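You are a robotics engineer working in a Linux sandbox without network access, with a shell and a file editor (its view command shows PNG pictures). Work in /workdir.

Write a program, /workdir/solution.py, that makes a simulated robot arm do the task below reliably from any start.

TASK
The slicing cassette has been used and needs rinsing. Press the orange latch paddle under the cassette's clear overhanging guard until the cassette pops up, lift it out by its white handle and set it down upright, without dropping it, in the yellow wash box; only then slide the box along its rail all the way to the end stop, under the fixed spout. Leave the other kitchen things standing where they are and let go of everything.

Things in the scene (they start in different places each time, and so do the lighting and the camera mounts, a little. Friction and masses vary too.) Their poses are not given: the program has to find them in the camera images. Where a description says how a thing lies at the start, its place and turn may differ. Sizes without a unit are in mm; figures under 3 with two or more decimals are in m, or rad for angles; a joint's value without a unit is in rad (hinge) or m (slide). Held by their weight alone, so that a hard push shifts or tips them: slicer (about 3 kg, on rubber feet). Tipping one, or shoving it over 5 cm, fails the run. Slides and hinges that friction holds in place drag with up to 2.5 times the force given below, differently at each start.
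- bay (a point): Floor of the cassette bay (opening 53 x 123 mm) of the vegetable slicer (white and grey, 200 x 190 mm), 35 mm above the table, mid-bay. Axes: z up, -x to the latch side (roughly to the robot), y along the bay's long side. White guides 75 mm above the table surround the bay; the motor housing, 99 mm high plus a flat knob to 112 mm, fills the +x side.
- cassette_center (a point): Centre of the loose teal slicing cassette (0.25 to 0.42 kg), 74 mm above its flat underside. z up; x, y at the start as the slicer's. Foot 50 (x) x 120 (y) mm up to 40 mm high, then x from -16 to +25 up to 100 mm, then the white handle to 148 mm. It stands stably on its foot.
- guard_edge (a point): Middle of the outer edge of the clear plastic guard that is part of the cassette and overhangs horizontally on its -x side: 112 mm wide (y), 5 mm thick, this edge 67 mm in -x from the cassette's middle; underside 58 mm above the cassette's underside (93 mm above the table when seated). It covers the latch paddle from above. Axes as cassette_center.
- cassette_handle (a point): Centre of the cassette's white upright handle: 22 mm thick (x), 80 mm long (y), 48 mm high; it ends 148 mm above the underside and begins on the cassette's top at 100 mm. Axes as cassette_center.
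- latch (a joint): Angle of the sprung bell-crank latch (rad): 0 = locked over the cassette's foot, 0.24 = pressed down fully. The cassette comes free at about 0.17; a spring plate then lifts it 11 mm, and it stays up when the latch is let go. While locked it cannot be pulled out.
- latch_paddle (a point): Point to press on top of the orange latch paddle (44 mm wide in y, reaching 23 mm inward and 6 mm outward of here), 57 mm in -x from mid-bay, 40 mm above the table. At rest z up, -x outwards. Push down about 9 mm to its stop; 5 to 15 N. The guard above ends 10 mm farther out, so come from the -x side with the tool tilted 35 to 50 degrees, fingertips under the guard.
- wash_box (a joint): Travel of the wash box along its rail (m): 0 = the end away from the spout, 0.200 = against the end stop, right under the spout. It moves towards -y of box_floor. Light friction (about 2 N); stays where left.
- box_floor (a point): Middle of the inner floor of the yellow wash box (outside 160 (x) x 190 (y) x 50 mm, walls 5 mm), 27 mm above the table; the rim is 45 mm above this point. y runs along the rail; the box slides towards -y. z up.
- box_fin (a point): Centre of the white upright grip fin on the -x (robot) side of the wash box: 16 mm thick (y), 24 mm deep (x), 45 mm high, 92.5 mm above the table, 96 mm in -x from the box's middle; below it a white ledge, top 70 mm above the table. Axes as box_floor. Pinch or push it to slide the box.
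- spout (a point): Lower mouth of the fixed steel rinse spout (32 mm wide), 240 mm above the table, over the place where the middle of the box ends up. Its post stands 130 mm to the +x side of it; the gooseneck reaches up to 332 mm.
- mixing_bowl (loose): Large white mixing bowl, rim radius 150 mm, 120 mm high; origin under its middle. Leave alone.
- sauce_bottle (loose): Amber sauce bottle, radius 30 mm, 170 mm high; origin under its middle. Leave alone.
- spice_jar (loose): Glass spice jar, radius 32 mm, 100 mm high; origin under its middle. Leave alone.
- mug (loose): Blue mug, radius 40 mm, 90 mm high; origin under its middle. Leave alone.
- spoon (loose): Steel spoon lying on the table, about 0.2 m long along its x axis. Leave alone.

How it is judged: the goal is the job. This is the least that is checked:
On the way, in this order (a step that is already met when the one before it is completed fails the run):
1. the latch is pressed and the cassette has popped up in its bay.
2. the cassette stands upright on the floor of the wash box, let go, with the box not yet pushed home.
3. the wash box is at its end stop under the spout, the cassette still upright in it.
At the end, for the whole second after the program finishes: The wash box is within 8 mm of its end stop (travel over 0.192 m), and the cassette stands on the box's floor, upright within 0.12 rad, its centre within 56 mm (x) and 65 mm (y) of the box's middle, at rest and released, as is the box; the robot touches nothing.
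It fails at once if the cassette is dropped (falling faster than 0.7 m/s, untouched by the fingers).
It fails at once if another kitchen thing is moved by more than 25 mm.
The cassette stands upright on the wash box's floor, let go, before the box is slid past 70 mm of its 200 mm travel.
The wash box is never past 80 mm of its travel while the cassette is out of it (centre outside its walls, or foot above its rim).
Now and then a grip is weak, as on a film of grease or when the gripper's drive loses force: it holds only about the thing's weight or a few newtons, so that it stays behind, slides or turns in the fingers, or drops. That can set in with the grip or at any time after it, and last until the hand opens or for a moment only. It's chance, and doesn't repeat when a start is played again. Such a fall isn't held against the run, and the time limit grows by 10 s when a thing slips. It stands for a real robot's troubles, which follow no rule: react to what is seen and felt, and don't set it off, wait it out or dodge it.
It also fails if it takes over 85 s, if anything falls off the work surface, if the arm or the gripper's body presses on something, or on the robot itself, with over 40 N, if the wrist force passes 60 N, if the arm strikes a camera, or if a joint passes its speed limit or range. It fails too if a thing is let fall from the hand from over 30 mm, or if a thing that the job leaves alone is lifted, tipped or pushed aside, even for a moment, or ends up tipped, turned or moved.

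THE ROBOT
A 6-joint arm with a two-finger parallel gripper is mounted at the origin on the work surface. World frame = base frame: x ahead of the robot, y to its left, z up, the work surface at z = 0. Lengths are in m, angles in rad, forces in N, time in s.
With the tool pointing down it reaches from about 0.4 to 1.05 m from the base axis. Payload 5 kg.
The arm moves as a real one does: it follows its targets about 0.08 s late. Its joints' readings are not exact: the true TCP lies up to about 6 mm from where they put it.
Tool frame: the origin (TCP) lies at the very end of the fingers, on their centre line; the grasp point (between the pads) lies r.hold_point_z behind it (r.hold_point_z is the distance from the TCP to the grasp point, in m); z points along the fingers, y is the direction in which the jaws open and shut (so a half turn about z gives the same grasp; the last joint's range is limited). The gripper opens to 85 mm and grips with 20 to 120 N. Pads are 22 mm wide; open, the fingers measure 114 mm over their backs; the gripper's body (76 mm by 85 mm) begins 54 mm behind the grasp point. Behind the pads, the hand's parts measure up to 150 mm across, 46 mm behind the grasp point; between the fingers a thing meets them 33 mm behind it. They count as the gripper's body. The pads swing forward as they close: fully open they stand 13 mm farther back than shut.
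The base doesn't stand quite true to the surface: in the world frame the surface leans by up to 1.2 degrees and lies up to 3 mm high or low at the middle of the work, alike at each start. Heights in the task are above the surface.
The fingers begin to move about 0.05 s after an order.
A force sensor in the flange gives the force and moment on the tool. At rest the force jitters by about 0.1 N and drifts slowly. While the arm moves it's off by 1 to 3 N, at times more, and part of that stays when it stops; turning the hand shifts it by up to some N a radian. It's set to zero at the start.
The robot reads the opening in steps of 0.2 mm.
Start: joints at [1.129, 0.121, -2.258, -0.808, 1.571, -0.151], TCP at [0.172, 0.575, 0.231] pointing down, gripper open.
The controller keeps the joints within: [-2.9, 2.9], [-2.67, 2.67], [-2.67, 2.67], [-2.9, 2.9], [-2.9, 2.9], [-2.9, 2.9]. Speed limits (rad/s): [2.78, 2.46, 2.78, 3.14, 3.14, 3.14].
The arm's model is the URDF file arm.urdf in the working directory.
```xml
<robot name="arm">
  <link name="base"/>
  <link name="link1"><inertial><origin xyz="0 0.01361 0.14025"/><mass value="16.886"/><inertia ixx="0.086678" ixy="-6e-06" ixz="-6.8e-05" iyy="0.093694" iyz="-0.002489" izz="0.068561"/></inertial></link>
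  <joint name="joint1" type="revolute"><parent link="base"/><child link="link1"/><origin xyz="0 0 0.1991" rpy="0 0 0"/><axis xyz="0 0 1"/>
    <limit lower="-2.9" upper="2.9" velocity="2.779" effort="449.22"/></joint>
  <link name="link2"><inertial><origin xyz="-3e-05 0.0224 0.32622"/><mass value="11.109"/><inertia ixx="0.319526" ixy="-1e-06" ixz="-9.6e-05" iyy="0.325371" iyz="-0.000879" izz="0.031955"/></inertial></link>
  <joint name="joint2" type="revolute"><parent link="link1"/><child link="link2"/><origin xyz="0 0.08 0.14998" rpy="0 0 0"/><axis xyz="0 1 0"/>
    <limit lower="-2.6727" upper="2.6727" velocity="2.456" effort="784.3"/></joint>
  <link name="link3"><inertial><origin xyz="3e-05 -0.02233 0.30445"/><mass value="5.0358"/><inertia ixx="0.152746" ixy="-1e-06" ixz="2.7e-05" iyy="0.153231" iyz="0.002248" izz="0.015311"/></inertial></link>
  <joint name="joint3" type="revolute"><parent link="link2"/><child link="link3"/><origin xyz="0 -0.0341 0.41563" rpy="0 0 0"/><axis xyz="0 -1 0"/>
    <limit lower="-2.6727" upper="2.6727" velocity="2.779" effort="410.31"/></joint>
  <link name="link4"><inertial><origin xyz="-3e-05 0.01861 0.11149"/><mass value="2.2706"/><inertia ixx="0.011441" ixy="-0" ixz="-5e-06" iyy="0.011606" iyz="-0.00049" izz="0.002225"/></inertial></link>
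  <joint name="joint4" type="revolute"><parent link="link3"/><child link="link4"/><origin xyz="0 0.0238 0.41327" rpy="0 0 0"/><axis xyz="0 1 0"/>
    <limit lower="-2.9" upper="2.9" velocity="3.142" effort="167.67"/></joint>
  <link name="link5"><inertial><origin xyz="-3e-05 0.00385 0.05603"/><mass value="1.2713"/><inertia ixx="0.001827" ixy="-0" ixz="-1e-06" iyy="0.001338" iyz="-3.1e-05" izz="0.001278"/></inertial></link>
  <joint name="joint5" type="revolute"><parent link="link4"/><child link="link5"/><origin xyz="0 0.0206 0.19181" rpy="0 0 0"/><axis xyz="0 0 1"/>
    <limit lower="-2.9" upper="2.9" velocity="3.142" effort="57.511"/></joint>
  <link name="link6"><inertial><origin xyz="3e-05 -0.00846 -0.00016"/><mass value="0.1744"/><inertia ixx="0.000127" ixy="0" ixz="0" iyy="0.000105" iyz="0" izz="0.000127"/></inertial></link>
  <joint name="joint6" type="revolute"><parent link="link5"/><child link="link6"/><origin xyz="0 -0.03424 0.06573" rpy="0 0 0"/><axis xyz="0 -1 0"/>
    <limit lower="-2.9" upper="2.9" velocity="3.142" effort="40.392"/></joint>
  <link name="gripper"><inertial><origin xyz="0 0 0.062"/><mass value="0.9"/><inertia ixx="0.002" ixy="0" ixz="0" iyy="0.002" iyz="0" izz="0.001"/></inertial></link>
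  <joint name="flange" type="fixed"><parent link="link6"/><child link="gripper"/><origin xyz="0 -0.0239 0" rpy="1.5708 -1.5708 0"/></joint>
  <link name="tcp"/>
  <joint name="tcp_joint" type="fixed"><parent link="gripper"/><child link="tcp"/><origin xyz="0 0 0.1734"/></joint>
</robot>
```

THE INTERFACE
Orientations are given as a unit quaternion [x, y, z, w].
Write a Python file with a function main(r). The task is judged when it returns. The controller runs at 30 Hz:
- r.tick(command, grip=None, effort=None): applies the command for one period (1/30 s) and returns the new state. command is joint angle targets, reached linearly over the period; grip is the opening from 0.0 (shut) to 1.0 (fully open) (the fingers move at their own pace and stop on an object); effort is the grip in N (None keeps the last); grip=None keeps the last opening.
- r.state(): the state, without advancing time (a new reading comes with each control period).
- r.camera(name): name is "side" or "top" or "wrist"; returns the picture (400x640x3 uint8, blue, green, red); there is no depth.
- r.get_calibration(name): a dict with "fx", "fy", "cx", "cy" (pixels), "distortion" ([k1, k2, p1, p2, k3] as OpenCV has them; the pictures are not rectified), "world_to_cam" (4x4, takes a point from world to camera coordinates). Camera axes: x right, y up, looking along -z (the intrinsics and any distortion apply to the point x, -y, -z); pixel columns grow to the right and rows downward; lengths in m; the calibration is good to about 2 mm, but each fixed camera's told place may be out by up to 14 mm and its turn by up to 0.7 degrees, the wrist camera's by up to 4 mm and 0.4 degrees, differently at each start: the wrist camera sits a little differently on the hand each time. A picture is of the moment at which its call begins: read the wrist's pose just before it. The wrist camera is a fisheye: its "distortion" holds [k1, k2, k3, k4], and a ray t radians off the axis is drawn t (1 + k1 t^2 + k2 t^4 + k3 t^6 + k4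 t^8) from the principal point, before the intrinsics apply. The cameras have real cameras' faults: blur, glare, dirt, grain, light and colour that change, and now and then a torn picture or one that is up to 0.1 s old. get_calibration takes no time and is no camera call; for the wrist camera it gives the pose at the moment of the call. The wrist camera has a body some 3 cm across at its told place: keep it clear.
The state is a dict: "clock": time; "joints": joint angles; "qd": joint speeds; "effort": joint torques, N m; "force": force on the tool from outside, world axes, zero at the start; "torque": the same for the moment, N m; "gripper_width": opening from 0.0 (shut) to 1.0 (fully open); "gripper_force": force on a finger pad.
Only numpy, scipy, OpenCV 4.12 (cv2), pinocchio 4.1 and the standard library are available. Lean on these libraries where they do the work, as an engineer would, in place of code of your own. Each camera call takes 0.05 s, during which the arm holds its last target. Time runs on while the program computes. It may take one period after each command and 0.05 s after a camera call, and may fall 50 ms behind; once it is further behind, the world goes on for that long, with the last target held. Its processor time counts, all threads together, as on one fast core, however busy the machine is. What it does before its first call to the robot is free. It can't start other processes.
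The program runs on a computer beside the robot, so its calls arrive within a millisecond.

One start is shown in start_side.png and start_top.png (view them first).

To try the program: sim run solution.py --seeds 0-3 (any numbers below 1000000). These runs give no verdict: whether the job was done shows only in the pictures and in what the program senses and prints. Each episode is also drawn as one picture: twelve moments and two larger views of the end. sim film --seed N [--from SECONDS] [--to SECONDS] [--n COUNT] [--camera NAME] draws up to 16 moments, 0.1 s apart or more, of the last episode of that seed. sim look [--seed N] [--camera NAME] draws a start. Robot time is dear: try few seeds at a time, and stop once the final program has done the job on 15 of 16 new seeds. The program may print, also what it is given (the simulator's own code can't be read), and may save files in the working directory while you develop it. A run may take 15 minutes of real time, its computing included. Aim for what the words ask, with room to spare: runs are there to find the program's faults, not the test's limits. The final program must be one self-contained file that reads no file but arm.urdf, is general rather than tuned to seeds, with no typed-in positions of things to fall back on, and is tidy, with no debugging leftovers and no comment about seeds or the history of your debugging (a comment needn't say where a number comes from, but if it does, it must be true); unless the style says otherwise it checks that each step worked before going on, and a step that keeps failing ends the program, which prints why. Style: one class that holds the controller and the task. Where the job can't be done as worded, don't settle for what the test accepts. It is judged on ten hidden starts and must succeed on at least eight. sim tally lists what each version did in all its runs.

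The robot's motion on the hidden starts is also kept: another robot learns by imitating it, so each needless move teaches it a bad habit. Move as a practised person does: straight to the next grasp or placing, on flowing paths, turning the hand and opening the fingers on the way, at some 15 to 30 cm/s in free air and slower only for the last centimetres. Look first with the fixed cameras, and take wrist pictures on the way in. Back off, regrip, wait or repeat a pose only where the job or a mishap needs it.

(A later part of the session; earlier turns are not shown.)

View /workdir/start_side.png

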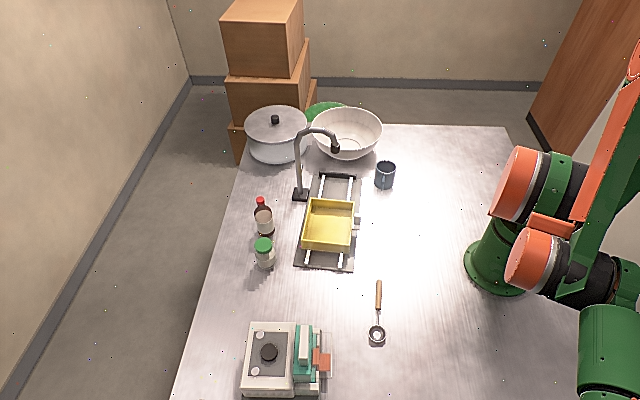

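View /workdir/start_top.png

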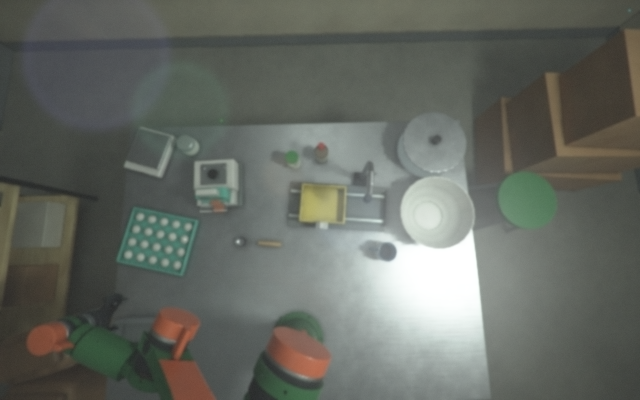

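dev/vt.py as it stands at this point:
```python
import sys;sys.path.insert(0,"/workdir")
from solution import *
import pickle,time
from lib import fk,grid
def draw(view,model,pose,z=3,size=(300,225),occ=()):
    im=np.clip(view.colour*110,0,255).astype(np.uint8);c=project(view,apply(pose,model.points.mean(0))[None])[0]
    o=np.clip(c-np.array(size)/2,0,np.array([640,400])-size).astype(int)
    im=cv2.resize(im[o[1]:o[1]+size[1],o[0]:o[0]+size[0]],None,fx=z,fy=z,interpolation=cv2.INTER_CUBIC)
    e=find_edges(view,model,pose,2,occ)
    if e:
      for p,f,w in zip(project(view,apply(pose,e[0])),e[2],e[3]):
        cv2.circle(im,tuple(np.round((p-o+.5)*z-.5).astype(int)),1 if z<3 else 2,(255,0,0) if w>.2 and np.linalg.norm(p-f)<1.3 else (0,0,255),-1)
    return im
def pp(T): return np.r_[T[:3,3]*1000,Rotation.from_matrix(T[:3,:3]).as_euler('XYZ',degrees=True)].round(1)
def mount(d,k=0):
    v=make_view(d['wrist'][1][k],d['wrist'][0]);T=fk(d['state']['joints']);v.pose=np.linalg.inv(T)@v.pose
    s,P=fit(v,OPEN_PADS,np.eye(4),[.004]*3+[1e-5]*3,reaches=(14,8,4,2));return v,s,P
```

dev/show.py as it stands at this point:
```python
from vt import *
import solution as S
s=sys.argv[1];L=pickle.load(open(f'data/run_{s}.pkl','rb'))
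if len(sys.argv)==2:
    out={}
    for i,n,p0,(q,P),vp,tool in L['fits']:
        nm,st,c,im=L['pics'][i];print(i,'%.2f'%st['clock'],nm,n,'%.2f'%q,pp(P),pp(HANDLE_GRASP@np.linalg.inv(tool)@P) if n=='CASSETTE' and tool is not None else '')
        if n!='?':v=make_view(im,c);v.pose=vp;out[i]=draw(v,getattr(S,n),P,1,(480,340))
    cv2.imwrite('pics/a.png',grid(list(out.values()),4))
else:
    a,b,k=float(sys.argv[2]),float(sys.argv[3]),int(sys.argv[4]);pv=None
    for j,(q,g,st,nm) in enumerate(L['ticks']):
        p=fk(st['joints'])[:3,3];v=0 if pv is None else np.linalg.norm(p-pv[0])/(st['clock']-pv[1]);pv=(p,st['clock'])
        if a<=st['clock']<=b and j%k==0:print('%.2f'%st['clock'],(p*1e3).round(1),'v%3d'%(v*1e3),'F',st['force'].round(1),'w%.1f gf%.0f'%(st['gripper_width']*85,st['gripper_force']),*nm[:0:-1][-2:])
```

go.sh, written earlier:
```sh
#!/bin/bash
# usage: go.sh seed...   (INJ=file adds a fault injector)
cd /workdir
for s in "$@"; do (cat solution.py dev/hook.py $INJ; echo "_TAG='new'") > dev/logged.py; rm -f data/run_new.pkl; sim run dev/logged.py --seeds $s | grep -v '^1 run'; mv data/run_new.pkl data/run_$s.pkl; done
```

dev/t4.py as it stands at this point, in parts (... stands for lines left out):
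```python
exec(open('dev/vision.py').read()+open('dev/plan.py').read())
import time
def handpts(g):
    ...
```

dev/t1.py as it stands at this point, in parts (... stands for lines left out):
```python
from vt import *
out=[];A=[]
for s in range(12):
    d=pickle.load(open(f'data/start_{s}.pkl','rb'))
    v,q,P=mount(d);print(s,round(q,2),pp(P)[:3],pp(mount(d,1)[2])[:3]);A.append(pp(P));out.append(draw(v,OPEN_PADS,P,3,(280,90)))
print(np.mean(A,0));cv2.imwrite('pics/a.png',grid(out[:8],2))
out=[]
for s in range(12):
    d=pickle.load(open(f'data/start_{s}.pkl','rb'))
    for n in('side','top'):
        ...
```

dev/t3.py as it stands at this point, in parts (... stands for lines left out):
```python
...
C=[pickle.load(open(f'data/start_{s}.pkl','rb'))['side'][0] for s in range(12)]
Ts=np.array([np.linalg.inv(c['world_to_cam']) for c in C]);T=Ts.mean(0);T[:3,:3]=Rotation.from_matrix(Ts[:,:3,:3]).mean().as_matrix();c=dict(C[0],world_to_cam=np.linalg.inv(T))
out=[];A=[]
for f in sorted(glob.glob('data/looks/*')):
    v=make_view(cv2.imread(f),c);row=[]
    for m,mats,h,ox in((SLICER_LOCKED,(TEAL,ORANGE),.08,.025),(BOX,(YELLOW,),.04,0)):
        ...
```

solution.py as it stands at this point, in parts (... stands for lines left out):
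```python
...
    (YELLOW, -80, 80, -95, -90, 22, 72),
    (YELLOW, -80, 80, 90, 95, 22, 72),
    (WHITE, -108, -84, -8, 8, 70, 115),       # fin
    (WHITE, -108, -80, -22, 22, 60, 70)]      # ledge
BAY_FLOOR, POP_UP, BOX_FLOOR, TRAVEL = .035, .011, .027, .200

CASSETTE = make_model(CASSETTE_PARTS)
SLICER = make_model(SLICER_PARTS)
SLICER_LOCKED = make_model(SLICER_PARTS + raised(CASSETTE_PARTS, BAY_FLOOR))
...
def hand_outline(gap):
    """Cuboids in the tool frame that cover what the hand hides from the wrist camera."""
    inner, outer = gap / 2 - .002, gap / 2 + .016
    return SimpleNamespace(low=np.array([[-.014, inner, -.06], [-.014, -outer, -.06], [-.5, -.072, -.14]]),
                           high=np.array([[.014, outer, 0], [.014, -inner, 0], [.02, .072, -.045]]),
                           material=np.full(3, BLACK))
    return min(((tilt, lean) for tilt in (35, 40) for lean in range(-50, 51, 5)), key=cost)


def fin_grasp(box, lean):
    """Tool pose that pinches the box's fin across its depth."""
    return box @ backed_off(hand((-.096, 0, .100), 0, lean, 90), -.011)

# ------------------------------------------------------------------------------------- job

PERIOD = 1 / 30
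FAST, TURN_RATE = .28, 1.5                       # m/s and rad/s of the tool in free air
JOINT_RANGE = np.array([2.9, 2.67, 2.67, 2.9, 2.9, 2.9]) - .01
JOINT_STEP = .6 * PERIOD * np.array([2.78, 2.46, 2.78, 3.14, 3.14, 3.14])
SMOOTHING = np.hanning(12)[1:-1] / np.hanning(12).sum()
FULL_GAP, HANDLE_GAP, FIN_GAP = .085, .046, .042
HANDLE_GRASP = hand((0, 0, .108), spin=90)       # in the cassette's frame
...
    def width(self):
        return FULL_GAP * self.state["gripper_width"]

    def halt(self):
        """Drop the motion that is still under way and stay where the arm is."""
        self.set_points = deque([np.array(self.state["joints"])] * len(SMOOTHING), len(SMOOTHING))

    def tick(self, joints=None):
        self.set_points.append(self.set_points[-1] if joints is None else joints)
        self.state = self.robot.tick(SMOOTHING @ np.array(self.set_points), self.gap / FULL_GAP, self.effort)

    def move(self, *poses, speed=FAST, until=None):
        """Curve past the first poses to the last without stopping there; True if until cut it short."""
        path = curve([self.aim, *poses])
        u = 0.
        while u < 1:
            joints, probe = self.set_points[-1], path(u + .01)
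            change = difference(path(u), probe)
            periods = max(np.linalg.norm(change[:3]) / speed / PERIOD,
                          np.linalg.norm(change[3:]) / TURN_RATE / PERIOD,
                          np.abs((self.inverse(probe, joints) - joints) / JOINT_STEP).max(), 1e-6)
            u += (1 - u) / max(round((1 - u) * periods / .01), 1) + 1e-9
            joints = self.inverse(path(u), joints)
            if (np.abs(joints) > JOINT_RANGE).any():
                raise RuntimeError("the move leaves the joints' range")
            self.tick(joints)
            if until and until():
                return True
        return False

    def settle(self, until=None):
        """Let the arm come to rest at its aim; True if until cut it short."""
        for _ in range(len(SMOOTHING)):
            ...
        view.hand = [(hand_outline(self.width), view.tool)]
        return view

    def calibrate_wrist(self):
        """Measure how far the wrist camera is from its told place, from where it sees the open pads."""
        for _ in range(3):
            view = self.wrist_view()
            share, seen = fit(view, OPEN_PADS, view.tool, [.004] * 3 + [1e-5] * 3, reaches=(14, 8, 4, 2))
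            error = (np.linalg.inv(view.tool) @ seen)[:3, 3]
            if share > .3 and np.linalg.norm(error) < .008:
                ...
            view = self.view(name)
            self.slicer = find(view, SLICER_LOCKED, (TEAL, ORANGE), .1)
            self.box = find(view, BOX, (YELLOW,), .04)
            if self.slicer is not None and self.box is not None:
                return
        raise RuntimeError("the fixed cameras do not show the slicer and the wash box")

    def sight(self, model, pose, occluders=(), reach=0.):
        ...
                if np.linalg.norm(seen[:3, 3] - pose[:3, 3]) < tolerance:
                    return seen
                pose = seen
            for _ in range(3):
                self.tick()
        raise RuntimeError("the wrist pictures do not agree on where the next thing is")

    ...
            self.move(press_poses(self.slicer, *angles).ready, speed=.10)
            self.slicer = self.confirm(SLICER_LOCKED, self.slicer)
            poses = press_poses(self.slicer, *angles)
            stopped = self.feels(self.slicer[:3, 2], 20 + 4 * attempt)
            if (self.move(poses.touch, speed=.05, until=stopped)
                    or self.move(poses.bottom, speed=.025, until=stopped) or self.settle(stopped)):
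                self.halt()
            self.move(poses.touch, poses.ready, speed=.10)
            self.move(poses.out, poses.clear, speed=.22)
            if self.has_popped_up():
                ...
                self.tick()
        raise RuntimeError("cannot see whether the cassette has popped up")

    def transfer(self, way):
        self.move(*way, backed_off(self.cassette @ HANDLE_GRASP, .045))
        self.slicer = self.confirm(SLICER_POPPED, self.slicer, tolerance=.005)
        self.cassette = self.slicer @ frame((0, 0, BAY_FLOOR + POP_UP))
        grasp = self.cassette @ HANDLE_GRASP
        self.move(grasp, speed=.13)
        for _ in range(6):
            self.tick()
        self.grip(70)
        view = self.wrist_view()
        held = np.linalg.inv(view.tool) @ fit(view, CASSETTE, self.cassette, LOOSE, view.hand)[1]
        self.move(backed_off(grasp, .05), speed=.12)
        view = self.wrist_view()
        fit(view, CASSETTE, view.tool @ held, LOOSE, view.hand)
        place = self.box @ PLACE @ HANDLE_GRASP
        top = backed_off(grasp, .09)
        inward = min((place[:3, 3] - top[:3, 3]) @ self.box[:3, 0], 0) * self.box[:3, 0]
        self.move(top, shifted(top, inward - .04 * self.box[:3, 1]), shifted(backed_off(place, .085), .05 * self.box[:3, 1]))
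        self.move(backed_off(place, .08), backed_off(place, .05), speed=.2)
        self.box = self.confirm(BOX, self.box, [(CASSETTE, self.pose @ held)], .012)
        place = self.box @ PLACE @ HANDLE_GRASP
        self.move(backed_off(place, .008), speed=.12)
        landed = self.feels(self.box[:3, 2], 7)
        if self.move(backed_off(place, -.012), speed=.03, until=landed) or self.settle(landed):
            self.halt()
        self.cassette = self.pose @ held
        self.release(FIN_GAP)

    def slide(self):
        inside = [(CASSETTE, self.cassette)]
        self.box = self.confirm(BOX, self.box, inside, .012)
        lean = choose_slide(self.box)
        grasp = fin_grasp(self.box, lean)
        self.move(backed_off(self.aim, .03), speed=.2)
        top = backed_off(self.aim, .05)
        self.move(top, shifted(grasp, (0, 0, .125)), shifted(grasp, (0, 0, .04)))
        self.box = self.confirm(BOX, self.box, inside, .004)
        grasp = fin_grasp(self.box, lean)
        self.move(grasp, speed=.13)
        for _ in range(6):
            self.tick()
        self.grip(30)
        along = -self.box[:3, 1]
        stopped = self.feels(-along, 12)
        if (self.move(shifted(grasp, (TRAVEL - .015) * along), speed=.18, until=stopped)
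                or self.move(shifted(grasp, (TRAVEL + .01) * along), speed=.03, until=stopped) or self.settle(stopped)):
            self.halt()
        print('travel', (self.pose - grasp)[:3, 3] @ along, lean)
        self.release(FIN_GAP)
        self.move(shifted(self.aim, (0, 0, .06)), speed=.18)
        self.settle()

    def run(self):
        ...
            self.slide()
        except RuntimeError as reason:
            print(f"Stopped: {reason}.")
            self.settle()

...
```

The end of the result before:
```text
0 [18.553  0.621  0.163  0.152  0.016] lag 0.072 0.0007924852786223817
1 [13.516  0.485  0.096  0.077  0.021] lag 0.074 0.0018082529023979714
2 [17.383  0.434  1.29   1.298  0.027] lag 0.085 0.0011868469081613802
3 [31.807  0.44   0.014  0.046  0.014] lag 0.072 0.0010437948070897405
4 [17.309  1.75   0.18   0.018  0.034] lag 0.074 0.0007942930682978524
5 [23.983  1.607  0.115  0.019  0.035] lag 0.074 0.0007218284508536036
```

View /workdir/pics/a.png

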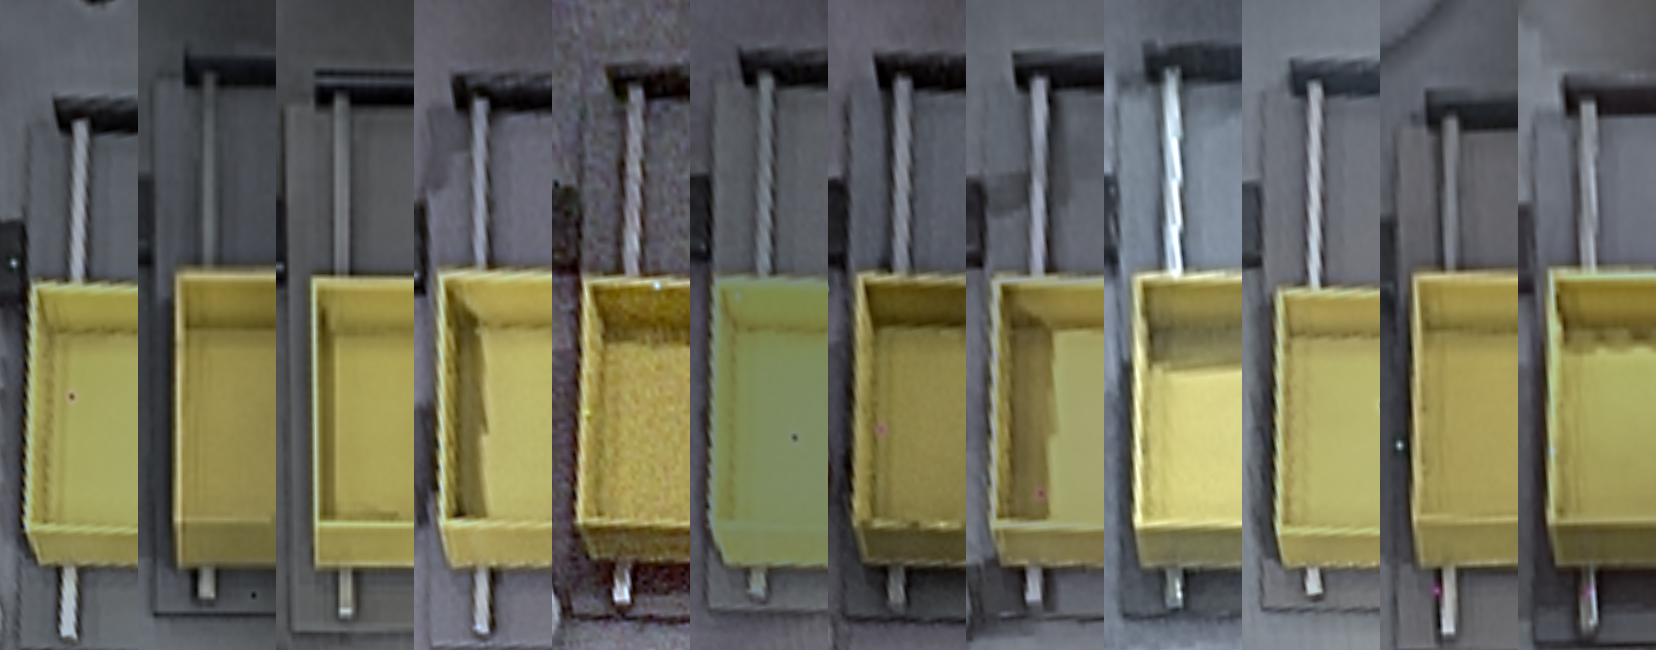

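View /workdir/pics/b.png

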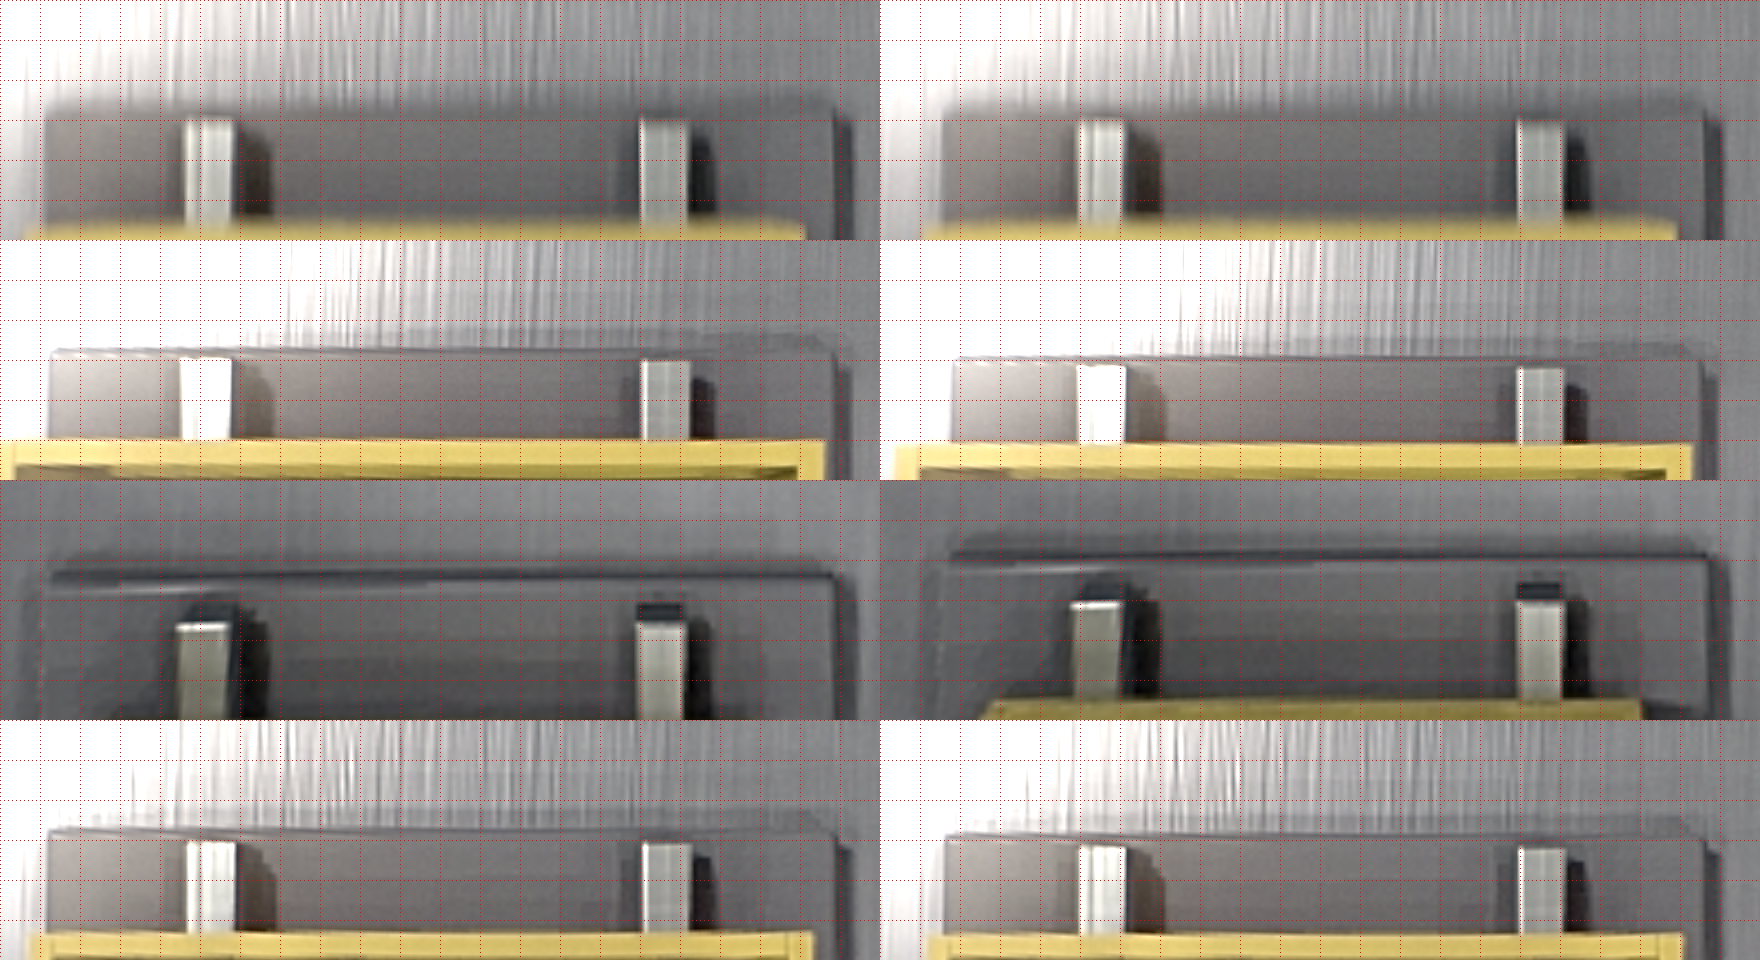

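```bash
cd /workdir; cat >> dev/vision.py <<'E'

def rail_travel(view, box, stop_in_sight):
    """How far the box is along its rail, from where the two bars end behind it and at the end stop."""
    travels = np.arange(-.005, .06, .001)

    def step(xs, y):
        grid = np.stack(np.meshgrid(xs, y + travels, .022), -1).reshape(-1, 3)
        bright = [sample(view.features, project(view, apply(box, grid + (0, dy, 0)))[None])[0, :, 0]
                  for dy in (-.004, -.0015, .0015, .004)]
        return (bright[2] + bright[3] - bright[0] - bright[1]).reshape(len(travels), -1).mean(1)

    score = 0
    for x in (-.055, .055):
        bar, beside = x + np.array([-.003, 0, .003]), x + np.array([-.024, -.014, .014, .024])
        score += np.abs(step(bar, RAIL_END) - step(beside, RAIL_END))
        if stop_in_sight:
            score += step(bar, RAIL_STOP)
    return travels[score.argmax()]

E
python3 - <<'E'
s=open('dev/vision.py').read()
s=s.replace("TRAVEL = .035, .011, .027, .200\n","TRAVEL = .035, .011, .027, .200\nRAIL_END, RAIL_STOP = .116, -.303             # y of the bars' visible ends, with the box at travel 0\n")
s=s.replace("(WHITE, -108, -80, -22, 22, 60, 70)","(WHITE, -108, -80, -25, 25, 60, 70)")
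s=s.replace("""[[-.014, inner, -.06], [-.014, -outer, -.06], [-.5, -.072, -.14]]""","""[[-.014, inner, -.06], [-.014, -outer, -.06], [-.5, -.072, -.14]]""")
open('dev/vision.py','w').write(s)
s=open('dev/plan.py').read()
s=s[:s.index('def fin_grasp')]+'''def push_pose(box, lean):
    """Tool pose in which the side of the shut fingers meets the rear top edge of the box's fin."""
    return box @ hand((-.097, .008, .115), 0, lean, 90) @ frame((.011, 0, .019))


def choose_push(box):
    """Least lean along the rail with which the arm can follow the fin without folding up."""
    def cost(lean):
        room = min(arm_room(push_pose(box @ frame((0, y, z)), lean))
                   for y, z in ((.02, .06), (.015, 0), (-TRAVEL, 0), (.05 - TRAVEL, .04)))
        return 4000 * max(.025 - room, 0) + lean
    return min(range(5, 56, 5), key=cost)

'''
open('dev/plan.py','w').write(s)

s=open('dev/ctl.py').read()
s=s.replace('''PERIOD = 1 / 30
FAST, TURN_RATE = .28, 1.5 ''','''STEP = 1 / 60                                    # set-point interval: 2 to a tick, 3 to a picture
FAST, TURN_RATE = .28, 1.5 ''').replace(".6 * PERIOD",".5 * STEP").replace("PERIOD","STEP").replace("hanning(12)","hanning(30)").replace("periods","steps")
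a=s.index('    def halt');b=s.index('    def move')
s=s[:a]+'''    def halt(self):
        """Drop the motion that is still under way and stay where the arm is."""
        self.set_points = deque([np.array(self.state["joints"])] * len(SMOOTHING), len(SMOOTHING))
        self.due = 2

    def step(self, joints=None):
        """Add a set-point (by default the last again), and command the arm when a tick is due."""
        self.set_points.append(self.set_points[-1] if joints is None else joints)
        self.due -= 1
        if self.due == 0:
            self.due = 2
            self.command(self.set_points)

    def command(self, set_points):
        self.state = self.robot.tick(SMOOTHING @ np.array(set_points), self.gap / FULL_GAP, self.effort)

'''+s[b:]
s=s.replace("self.tick(joints)","self.step(joints)")
a=s.index('    def settle');b=s.index('    def calibrate_wrist')
s=s[:a]+'''    def coast(self, time=.5, until=None):
        """Let the arm run on towards its aim; True if until cut it short."""
        for _ in range(round(time / STEP)):
            self.step()
            if until and until():
                return True
        return False

    def feels(self, direction, force):
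        """Test for a push along direction that has grown by force from now."""
        before = np.array(self.state["force"])
        return lambda: (self.state["force"] - before) @ direction > force

    def advance(self, legs, until):
        """Move through (pose, speed) legs and halt as soon as until holds; tells whether it did."""
        met = any(self.move(pose, speed=speed, until=until) for pose, speed in legs) or self.coast(until=until)
        if met:
            self.halt()
        return met

    def grip(self):
        """Shut the fingers until they stop."""
        self.gap, self.effort = 0., 60
        self.coast(.15)
        for _ in range(20):
            before = self.width
            self.coast(.067)
            if before - self.width < .0005:
                return

    def release(self, gap):
        self.gap = gap
        free = min(self.width + .006, gap - .002)
        if not self.coast(1., until=lambda: self.width > free):
            raise RuntimeError("the fingers do not open")

    # ---- looking

    def view(self, name):
        calibration = self.robot.get_calibration(name)
        return make_view(self.robot.camera(name), calibration)

    def wrist_view(self):
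        """A wrist picture, with the tool's pose and the hand's outline at that moment.

        The arm holds its target during a picture, so it is first given the one for half-way through.
        """
        points = np.array(self.set_points)
        ahead = points[-1] + np.outer(np.arange(1, self.due + 3), points[-1] - points[-2])
        points = np.r_[points, ahead][-len(SMOOTHING) - 1:]
        self.command((points[1:] + points[:-1]) / 2)
        self.due += 5
        view = self.view("wrist")
        view.tool = self.pose
        view.pose = shifted(view.pose, -view.tool[:3, :3] @ self.mount_error)
        view.hand = [(hand_outline(self.width), view.tool)]
        return view

'''+s[b:]
s=s.replace('''            for _ in range(3):
                self.tick()
''','''            self.coast(.15)
''')
a=s.index("            stopped = self.feels(self.slicer");b=s.index("            self.move(poses.touch, poses.ready")
s=s[:a]+"            self.advance([(poses.touch, .05), (poses.bottom, .022)], self.feels(self.slicer[:3, 2], 18 + 4 * attempt))\n"+s[b:]
a=s.index('    def transfer');b=s.index('    def run')
s=s[:a]+'''    def transfer(self, way):
        self.move(*way, backed_off(self.cassette @ HANDLE_GRASP, .05))
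        self.move(backed_off(self.cassette @ HANDLE_GRASP, .03), speed=.13)
        self.slicer = self.confirm(SLICER_POPPED, self.slicer, tolerance=.005)
        self.cassette = self.slicer @ frame((0, 0, BAY_FLOOR + POP_UP))
        grasp = self.cassette @ HANDLE_GRASP
        self.move(grasp, speed=.11)
        self.coast(.3)
        self.grip()
        view = self.wrist_view()
        held = np.linalg.inv(view.tool) @ fit(view, CASSETTE, self.cassette, LOOSE, view.hand)[1]
        self.move(backed_off(grasp, .06), speed=.13)
        view = self.wrist_view()
        fit(view, CASSETTE, view.tool @ held, LOOSE, view.hand)
        place = self.box @ PLACE @ HANDLE_GRASP
        top = backed_off(grasp, .09)
        inward = min((place[:3, 3] - top[:3, 3]) @ self.box[:3, 0], 0) * self.box[:3, 0]
        self.move(top, shifted(top, inward - .04 * self.box[:3, 1]), shifted(backed_off(place, .085), .05 * self.box[:3, 1]))
        self.move(backed_off(place, .08), backed_off(place, .045), speed=.2)
        self.box = self.confirm(BOX, self.box, [(CASSETTE, self.pose @ held)], .012)
        place = self.box @ PLACE @ HANDLE_GRASP
        self.advance([(backed_off(place, .012), .12), (backed_off(place, .0035), .04), (backed_off(place, -.008), .009)], self.feels(self.box[:3, 2], 5.5))
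        self.cassette = self.pose @ held
        self.release(HANDLE_GAP)

    def slide(self):
        inside = [(CASSETTE, self.cassette)]
        view = self.wrist_view()
        self.box = fit(view, BOX, self.box, NEARBY, view.hand + inside)[1]
        travel = rail_travel(view, self.box, False)
        lean = choose_push(self.box)
        print('travel', self.travel, travel, lean)
        left = TRAVEL - max(travel, self.travel)

        def behind_fin(pushed, rise=0.):
            return push_pose(self.box @ frame((0, -pushed, rise)), lean)

        self.move(backed_off(self.aim, .045), speed=.2)
        self.move(backed_off(self.aim, .035), behind_fin(-.02, .115), behind_fin(-.02, .04))
        self.gap = 0.
        self.move(behind_fin(-.02), behind_fin(-.004), speed=.14)
        self.move(behind_fin(.01), speed=.08)
        self.move(behind_fin(.06), speed=.18)
        met = self.advance([(behind_fin(left - .025), .18), (behind_fin(left - .005), .06), (behind_fin(left + .04), .01)], self.feels(self.box[:3, 1], 8))
        print('end', met, left, (behind_fin(0) - self.pose)[:3, 3] @ self.box[:3, 1])
        self.move(shifted(self.aim, .02 * self.box[:3, 1]), shifted(self.aim, self.box[:3, :3] @ (0, .025, .04)), speed=.15)
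        self.coast()

'''+s[b:]
s=s.replace("self.settle()","self.coast()")
s=s.replace('''self.box is not None:
''','''self.box is not None:
                self.travel = rail_travel(view, self.box, True)
''')
open('dev/ctl.py','w').write(s)
E
cat dev/vision.py dev/plan.py dev/ctl.py > solution.py
cat > dev/t6.py <<'E'
from vt import *
import glob
C=[pickle.load(open(f'data/start_{s}.pkl','rb')) for s in range(12)]
Ts=np.array([np.linalg.inv(c['side'][0]['world_to_cam']) for c in C]);T=Ts.mean(0);T[:3,:3]=Rotation.from_matrix(Ts[:,:3,:3]).mean().as_matrix();c=dict(C[0]['side'][0],world_to_cam=np.linalg.inv(T))
V=[make_view(d[n][1][0],d[n][0]) for d in C for n in('side','top')]+[make_view(cv2.imread(f),c) for f in sorted(glob.glob('data/looks/*'))];o=[]
for v in V:
    sc,P=match(v,BOX,frame((*colour_spots(v,(YELLOW,),.04,1)[0][:2],0)),.06);q,P=fit(v,BOX,P,(.03,.03,.03,.02,.02,.3),reaches=(8,6,4,3,2))
    o.append('%d/%d'%(round(1e3*rail_travel(v,P,True)),round(1e3*rail_travel(v,P,False))))
print(*o[:24]);print(*o[24:])
E
python3 dev/t6.py; dev/go.sh 1;  python3 dev/show.py 1;python3 dev/show.py 1 1.8 30 3
```

```text
38/38 39/37 4/5 10/0 19/19 24/25 30/31 31/31 16/15 18/11 3/3 7/4 7/12 15/8 7/8 10/9 0/3 2/2 1/1 5/2 35/34 36/34 28/30 35/22
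27/27 20/19 13/22 7/4 16/16 -3/6 45/46 -5/0 13/17 26/27 0/1 0/0 6/15 7/10 25/25 5/21 13/14 44/44 30/31 40/40 12/13 42/41 26/28 37/38 46/46 38/38 0/1 44/45 40/41 10/12 34/34 32/31 25/25 31/32 -3/-3 8/8 6/26 42/42 1/5 36/37 -4/-2 -3/-3 5/7 17/18 -1/3 28/28 1/2 -5/-5 44/46 21/22 17/34 27/27 -4/-2 -5/3 37/39 -2/0 -5/0 19/27 22/22 2/3
seed 1: ran (15.38 s)
  peaks (forces smoothed over 0.04 s; joint_speed as a share of its limit): {'wrist_N': 50.87, 'joint_speed': 0.59}
  printed:
    travel 0.004000000000000001 0.002 35
    end True 0.196 0.1937064739919147
seed 1 drawn, picture: /workdir/pics/film_18_1.png
0 0.00 side SLICER_LOCKED 0.91 [627.5 253.5  -1.   -0.   -0.   21.8] 
0 0.00 side BOX 0.99 [ 506.  -118.6   -0.7    0.     0.     2.7] 
1 0.08 wrist OPEN_PADS 0.54 [169.1 573.8 232.9 180.   -0.  -73.3] 
2 1.97 wrist SLICER_LOCKED 0.81 [635.1 250.7  -4.6  -0.   -0.1  21.6] 
3 2.38 wrist SLICER_LOCKED 0.85 [634.8 250.4  -5.5  -0.   -0.   21.6] 
4 2.67 wrist SLICER_LOCKED 0.82 [634.5 250.2  -5.9  -0.2  -0.1  21.6] 
5 5.02 wrist SLICER 0.88 [634.9 250.5  -5.4  -0.2  -0.1  21.9] 
5 5.02 wrist SLICER_LOCKED 0.62 [635.9 250.6  -8.9  -0.6   0.2  21.7] 
5 5.02 wrist SLICER_POPPED 0.87 [635.2 250.3  -6.   -0.7   0.5  21.8] 
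6 5.97 wrist SLICER_POPPED 0.84 [635.  250.6  -6.2  -0.3   0.2  21.5] 
7 6.85 wrist CASSETTE 0.94 [636.5 250.6  41.9  -0.6  -0.2  21.8] [ 1.  -0.8  1.4 -0.4 -0.2  0.3]
8 7.30 wrist CASSETTE 0.90 [635.7 251.1  63.2  -0.2   0.   21.7] [ 1.2 -0.2  0.8  0.  -0.4  0.2]
9 8.95 wrist BOX 0.90 [ 509.9 -125.6   -4.9   -0.2   -0.     2. ] 
10 10.37 wrist BOX 0.93 [ 510.2 -124.5   -4.9   -0.1   -0.     2.2] 
1.83 [474.5 299.5 168.6] v281 F [-4.3 -1.7 -1.2] w0.0 gf0 unlatch:611 move:494
1.93 [488.1 277.3 158. ] v280 F [-3.2 -1.5 -3.5] w0.0 gf0 unlatch:611 move:494
2.08 [503.7 243.6 137.7] v269 F [-4.4 -0.6 -5.3] w0.0 gf0 unlatch:614 move:494
2.18 [513.1 224.5 127.8] v233 F [-4.  -2.1 -3.3] w0.0 gf0 unlatch:614 move:494
2.28 [520.3 209.9 114.7] v192 F [-4.5 -2.7 -3.3] w0.0 gf0 unlatch:614 move:494
2.38 [528.7 203.9 101.7] v161 F [-5.3 -2.  -4.5] w0.0 gf0 confirm:596 sight:587
2.53 [540.  202.2  77.6] v161 F [-5.7 -1.6 -5.6] w0.0 gf0 unlatch:618 move:494
2.63 [547.3 202.6  65.4] v153 F [-5.2 -2.5 -4. ] w0.0 gf0 unlatch:618 move:494
2.78 [554.7 206.6  47.6] v 91 F [-5.4 -2.2 -5.2] w0.0 gf0 <genexpr>:514 move:494
2.88 [560.5 212.5  46.7] v 91 F [-6.  -2.1 -5.2] w0.0 gf0 <genexpr>:514 move:494
2.98 [567.7 217.4  48.4] v 79 F [-5.4 -2.1 -4.8] w0.0 gf0 <genexpr>:514 move:494
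3.08 [572.2 220.   46.1] v 54 F [-5.2 -2.4 -5. ] w0.0 gf0 <genexpr>:514 move:494
3.18 [574.  221.   40.9] v 55 F [-5.  -2.3 -4.9] w0.0 gf0 <genexpr>:514 move:494
3.28 [574.4 221.3  36. ] v 44 F [-4.7 -2.  -5. ] w0.0 gf0 <genexpr>:514 move:494
3.38 [574.1 221.4  32.4] v 28 F [-4.6 -2.8 -0.7] w-0.0 gf2 <genexpr>:514 move:494
3.48 [574.1 221.4  30.6] v 17 F [-5.8 -3.2  0.6] w-0.0 gf3 <genexpr>:514 move:494
3.58 [574.3 221.4  28.7] v 19 F [-9.2 -4.6  0.5] w-0.0 gf4 <genexpr>:514 move:494
3.68 [574.2 221.4  26.5] v 22 F [-11.4  -6.2   0.6] w-0.0 gf5 advance:514 coast:502
3.78 [574.1 221.4  24.2] v 22 F [-11.5  -6.2   0.4] w-0.0 gf4 advance:514 coast:502
3.88 [574.1 221.4  22.4] v 13 F [-12.3  -8.5   8.2] w-0.0 gf8 advance:514 coast:502
3.98 [574.2 221.4  22. ] v  2 F [-14.8  -9.9  13.8] w-0.0 gf11 advance:514 coast:502
4.08 [574.3 221.4  22.1] v  2 F [-15.6  -9.6  10.8] w-0.0 gf10 unlatch:622 move:494
4.18 [574.4 221.4  22.4] v  5 F [-16.2  -9.4   6.4] w-0.0 gf8 unlatch:622 move:494
4.28 [573.7 221.4  24. ] v 26 F [-7.6 -5.2 -0.8] w-0.0 gf3 unlatch:623 move:494
4.38 [571.6 221.   29.5] v 74 F [-4.8 -1.5 -5.4] w-0.0 gf0 unlatch:623 move:494
4.48 [566.7 218.9  37.9] v108 F [-4.6 -1.8 -4.9] w0.0 gf0 unlatch:623 move:494
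4.58 [559.4 214.2  45.9] v124 F [-5.  -2.8 -4.5] w0.0 gf0 unlatch:623 move:494
4.68 [551.6 208.7  56.4] v152 F [-4.7 -3.3 -6. ] w0.0 gf0 unlatch:623 move:494
4.78 [547.3 204.1  72.8] v187 F [-4.7 -3.3 -5.2] w0.0 gf0 unlatch:623 move:494
4.88 [547.3 201.4  91.3] v179 F [-4.2 -3.  -3.5] w0.0 gf0 unlatch:623 move:494
4.98 [548.1 200.3 106.8] v143 F [-4.6 -3.7 -2.3] w0.0 gf0 unlatch:623 move:494
5.13 [548.5 200.5 127.8] v193 F [-2.1 -2.2 -0.4] w1.5 gf0 transfer:642 move:494
5.23 [547.6 200.6 137.2] v 98 F [-2.6 -1.  -4.5] w15.8 gf0 transfer:642 move:494
5.33 [550.5 203.4 153.3] v186 F [-2.6 -2.7 -2.6] w30.6 gf0 transfer:642 move:494
5.43 [555.2 207.6 170.5] v177 F [-0.8 -2.3 -3.1] w44.9 gf0 transfer:642 move:494
5.53 [561.1 212.7 185.2] v163 F [ 0.6 -1.  -1.3] w46.0 gf0 transfer:642 move:494
5.63 [569.2 218.4 197.9] v161 F [ 1.3  0.3 -1.1] w46.0 gf0 transfer:642 move:494
5.73 [579.9 224.7 208.9] v170 F [ 0.5  1.7 -0.8] w46.0 gf0 transfer:642 move:494
5.83 [593.6 231.7 218.4] v184 F [ 1.8  1.4 -0.1] w46.0 gf0 transfer:643 move:494
5.93 [609.8 239.5 223.4] v187 F [2.2 2.2 0.6] w46.0 gf0 transfer:643 move:494
6.08 [630.1 250.1 209.8] v192 F [3.7 3.4 1.3] w46.0 gf0 transfer:647 move:494
6.18 [633.9 251.7 189.9] v208 F [ 2.7  4.1 -0.2] w46.0 gf0 transfer:647 move:494
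6.28 [633.4 251.4 172.2] v154 F [ 2.2  3.9 -1.1] w46.0 gf0 transfer:648 coast:502
6.38 [633.5 251.2 162.2] v 79 F [ 1.8  3.6 -0.2] w46.0 gf0 transfer:648 coast:502
6.48 [634.7 251.5 155.6] v 66 F [ 3.1  3.3 -0.4] w46.0 gf0 transfer:648 coast:502
6.58 [634.6 251.4 149.5] v 55 F [2.2 3.7 0. ] w44.5 gf0 grip:522 coast:502
6.68 [634.4 251.3 146.7] v 12 F [ 2.1  3.7 -0.4] w30.4 gf0 grip:522 coast:502
6.78 [635.2 251.5 147.7] v 17 F [ 6.   5.3 -3.2] w21.2 gf61 grip:525 coast:502
6.93 [635.8 251.6 148.8] v  3 F [ 3.7  4.6 -4.6] w21.2 gf61 transfer:652 move:494
7.03 [635.6 251.6 148.9] v  6 F [ 6.5  5.1 -4.5] w21.2 gf61 transfer:652 move:494
7.13 [634.8 251.4 151.5] v 42 F [ 5.6  5.5 -4.5] w21.2 gf61 transfer:652 move:494
7.23 [634.7 251.4 160.5] v116 F [ 6.1  4.7 -5.9] w21.2 gf61 transfer:652 move:494
7.38 [636.2 251.7 184.6] v171 F [-3.7  1.2 -4. ] w21.2 gf61 transfer:658 move:494
7.48 [635.5 251.3 198. ] v126 F [ 2.9  4.2 -2.5] w21.2 gf61 transfer:658 move:494
7.58 [632.  248.4 212.3] v164 F [ 3.4  4.6 -3.2] w21.2 gf61 transfer:658 move:494
7.68 [621.3 238.6 225.7] v224 F [ 3.7  3.4 -1.8] w21.2 gf61 transfer:658 move:494
7.78 [602.9 220.4 233.7] v291 F [ 2.1  2.9 -1.4] w21.2 gf61 transfer:658 move:494
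7.88 [584.2 197.2 236.4] v296 F [ 1.8  3.9 -3.2] w21.2 gf61 transfer:658 move:494
7.98 [570.3 172.2 236.6] v283 F [ 1.4  3.5 -1.6] w21.2 gf61 transfer:658 move:494
8.08 [559.9 146.1 235.4] v281 F [ 1.5  3.3 -2.6] w21.2 gf61 transfer:658 move:494
8.18 [551.6 119.2 233.5] v282 F [ 1.8  3.1 -3.5] w21.2 gf61 transfer:658 move:494
8.28 [545.2  91.9 231.6] v280 F [ 1.   3.7 -2.2] w21.2 gf61 transfer:658 move:494
8.38 [540.5  64.3 229.8] v280 F [ 1.6  3.1 -2.1] w21.2 gf61 transfer:658 move:494
8.48 [537.3  36.6 227.8] v280 F [ 2.5  3.2 -3.8] w21.2 gf61 transfer:658 move:494
8.58 [535.3   8.7 225.7] v280 F [ 1.7  3.5 -3.7] w21.2 gf61 transfer:659 move:494
8.68 [534.5 -19.3 224.1] v281 F [ 1.9  2.6 -3.9] w21.2 gf61 transfer:659 move:494
8.78 [533.9 -47.  221.4] v275 F [ 2.2  2.  -3.4] w21.2 gf61 transfer:659 move:494
8.88 [533.8 -72.7 217.7] v249 F [ 1.2  0.6 -3.3] w21.2 gf61 transfer:659 move:494
9.03 [ 536.4 -103.8  209.3] v206 F [ 1.9  0.1 -2.4] w21.2 gf61 <genexpr>:514 move:494
9.13 [ 537.9 -115.5  197.9] v167 F [ 1.6  1.4 -1.5] w21.2 gf61 <genexpr>:514 move:494
9.23 [ 538.2 -122.5  181.3] v191 F [ 2.6  1.  -2.3] w21.2 gf61 <genexpr>:514 move:494
9.33 [ 535.6 -123.8  163.3] v171 F [ 1.5  1.2 -3.5] w21.2 gf61 <genexpr>:514 move:494
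9.43 [ 533.5 -123.8  150.3] v110 F [ 1.6  1.8 -3.2] w21.2 gf61 <genexpr>:514 move:494
9.53 [ 532.8 -124.2  142.4] v 67 F [ 0.8  2.  -3.5] w21.2 gf61 <genexpr>:514 move:494
9.63 [ 532.6 -124.5  137.7] v 38 F [ 1.3  1.6 -3.1] w21.2 gf61 <genexpr>:514 move:494
9.73 [ 532.7 -124.6  135.3] v 17 F [ 1.6  1.9 -2.6] w21.2 gf61 <genexpr>:514 move:494
9.83 [ 532.7 -124.6  134.3] v  8 F [ 1.3  1.6 -2.7] w21.2 gf61 <genexpr>:514 move:494
9.93 [ 532.7 -124.6  133.5] v  8 F [ 1.3  1.9 -3. ] w21.2 gf61 <genexpr>:514 move:494
10.03 [ 532.5 -124.6  132.3] v 12 F [ 1.7  1.5 -2.9] w21.2 gf61 <genexpr>:514 move:494
10.13 [ 532.2 -124.6  130.8] v 16 F [ 1.8  1.5 -2.4] w21.2 gf61 <genexpr>:514 move:494
10.23 [ 532.5 -124.7  130. ] v  8 F [-0.5  4.8 24.2] w21.2 gf65 release:532 coast:502
10.33 [ 532.2 -124.6  129.5] v  6 F [1.8 1.6 0.3] w32.1 gf0 release:532 coast:502
10.48 [ 532.1 -124.5  129.7] v  3 F [2.1 1.8 0.8] w46.0 gf0 slide:678 move:494
10.58 [ 530.8 -124.   130.6] v 26 F [ 2.1  2.  -0.8] w46.0 gf0 slide:679 move:494
10.68 [ 528.6 -123.2  137.2] v 99 F [ 1.2  1.1 -1.2] w46.0 gf0 slide:679 move:494
10.78 [ 526.7 -122.3  153.5] v194 F [ 2.9  3.5 -1.4] w46.0 gf0 slide:679 move:494
10.88 [ 520.9 -119.   175.2] v238 F [ 2.6  1.5 -0.4] w46.0 gf0 slide:679 move:494
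10.98 [ 505.5 -113.4  193.2] v253 F [3.  0.7 1.5] w46.0 gf0 slide:679 move:494
11.08 [ 481.1 -105.8  200.8] v274 F [0.1 0.2 1.7] w46.0 gf0 slide:679 move:494
11.18 [455.9 -98.1 198.2] v259 F [ 0.9  0.5 -0.3] w46.0 gf0 slide:681 move:494
11.28 [435.7 -92.  187.2] v230 F [ 1.3  0.4 -1.2] w35.3 gf0 slide:681 move:494
11.38 [422.8 -88.4 168.7] v238 F [ 1.1 -0.4 -1. ] w20.3 gf0 slide:681 move:494
11.48 [415.1 -85.5 145.1] v248 F [ 1.  -0.1 -3.5] w5.3 gf0 slide:681 move:494
11.58 [411.  -83.7 123.5] v199 F [ 1.1  0.5 -3.3] w0.0 gf0 slide:682 move:494
11.68 [409.6 -85.3 108.7] v128 F [ 1.1 -0.6 -3.6] w0.0 gf0 slide:683 move:494
11.78 [408.4 -91.1 100. ] v 96 F [ 1.8  0.2 -3.8] w0.0 gf0 slide:683 move:494
11.88 [ 410.  -101.7   98.7] v123 F [-1.1  5.8 -2.5] w-0.0 gf2 slide:683 move:494
11.98 [ 412.9 -116.   101.7] v160 F [ 0.3  3.5 -3.7] w0.0 gf2 <genexpr>:514 move:494
12.08 [ 415.1 -132.9  104.2] v177 F [ 0.4  4.8 -4.4] w0.0 gf2 <genexpr>:514 move:494
12.18 [ 415.9 -150.8  104. ] v179 F [-1.5  4.5  7.9] w-0.0 gf5 <genexpr>:514 move:494
12.28 [ 416.8 -169.   103.2] v183 F [-3.5  3.9 23.1] w-0.0 gf9 <genexpr>:514 move:494
12.38 [ 417.6 -187.3  103.1] v182 F [-3.4  4.1 25.2] w-0.0 gf10 <genexpr>:514 move:494
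12.48 [ 418.2 -205.3  103.3] v178 F [-2.1  4.8 21. ] w-0.0 gf9 <genexpr>:514 move:494
12.58 [ 418.8 -223.2  103.4] v179 F [ 1.1  5.2 18.4] w-0.0 gf8 <genexpr>:514 move:494
12.68 [ 419.4 -241.2  103.5] v180 F [ 0.3  4.1 19.6] w-0.0 gf8 <genexpr>:514 move:494
12.78 [ 420.1 -258.5  103.5] v167 F [-0.7  3.6 20.5] w-0.0 gf8 <genexpr>:514 move:494
12.88 [ 420.7 -272.8  103.5] v128 F [-1.5  3.  24.6] w-0.0 gf9 <genexpr>:514 move:494
12.98 [ 421.  -282.1  103.4] v 76 F [-0.5  2.  26.4] w-0.0 gf10 <genexpr>:514 move:494
13.08 [ 421.1 -287.8  103.5] v 50 F [ 0.9  4.3 23.3] w-0.0 gf9 <genexpr>:514 move:494
13.18 [ 421.2 -292.   103.6] v 38 F [ 2.7  3.8 17.9] w-0.0 gf7 <genexpr>:514 move:494
13.28 [ 421.3 -293.6  103.3] v  5 F [-0.  31.1 38.2] w-0.0 gf24 slide:686 move:494
13.38 [ 421.5 -293.8  103.6] v  3 F [-8.5 36.3 25.9] w-0.0 gf23 slide:686 move:494
13.48 [ 421.4 -293.2  104.3] v 14 F [ 0.2 14.1 -0.7] w0.0 gf7 slide:686 move:494
13.58 [ 421.1 -290.2  106.9] v 59 F [ 0.9 -1.4 -3.4] w0.0 gf0 slide:686 move:494
13.68 [ 419.9 -281.1  113.9] v138 F [ 1.9 -0.6 -4.1] w0.0 gf0 slide:687 coast:502
13.78 [ 419.3 -273.3  126.8] v155 F [ 1.  -0.2 -3.3] w0.0 gf0 slide:687 coast:502
13.88 [ 420.4 -271.1  140.6] v123 F [ 2.  -0.8 -2.1] w0.0 gf0 slide:687 coast:502
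13.98 [ 421.3 -271.   147.2] v 36 F [ 1.8  0.  -1.4] w0.0 gf0 slide:687 coast:502
14.08 [ 420.9 -270.2  145.8] v 35 F [ 2.1 -0.2 -2.3] w0.0 gf0 slide:687 coast:502
```

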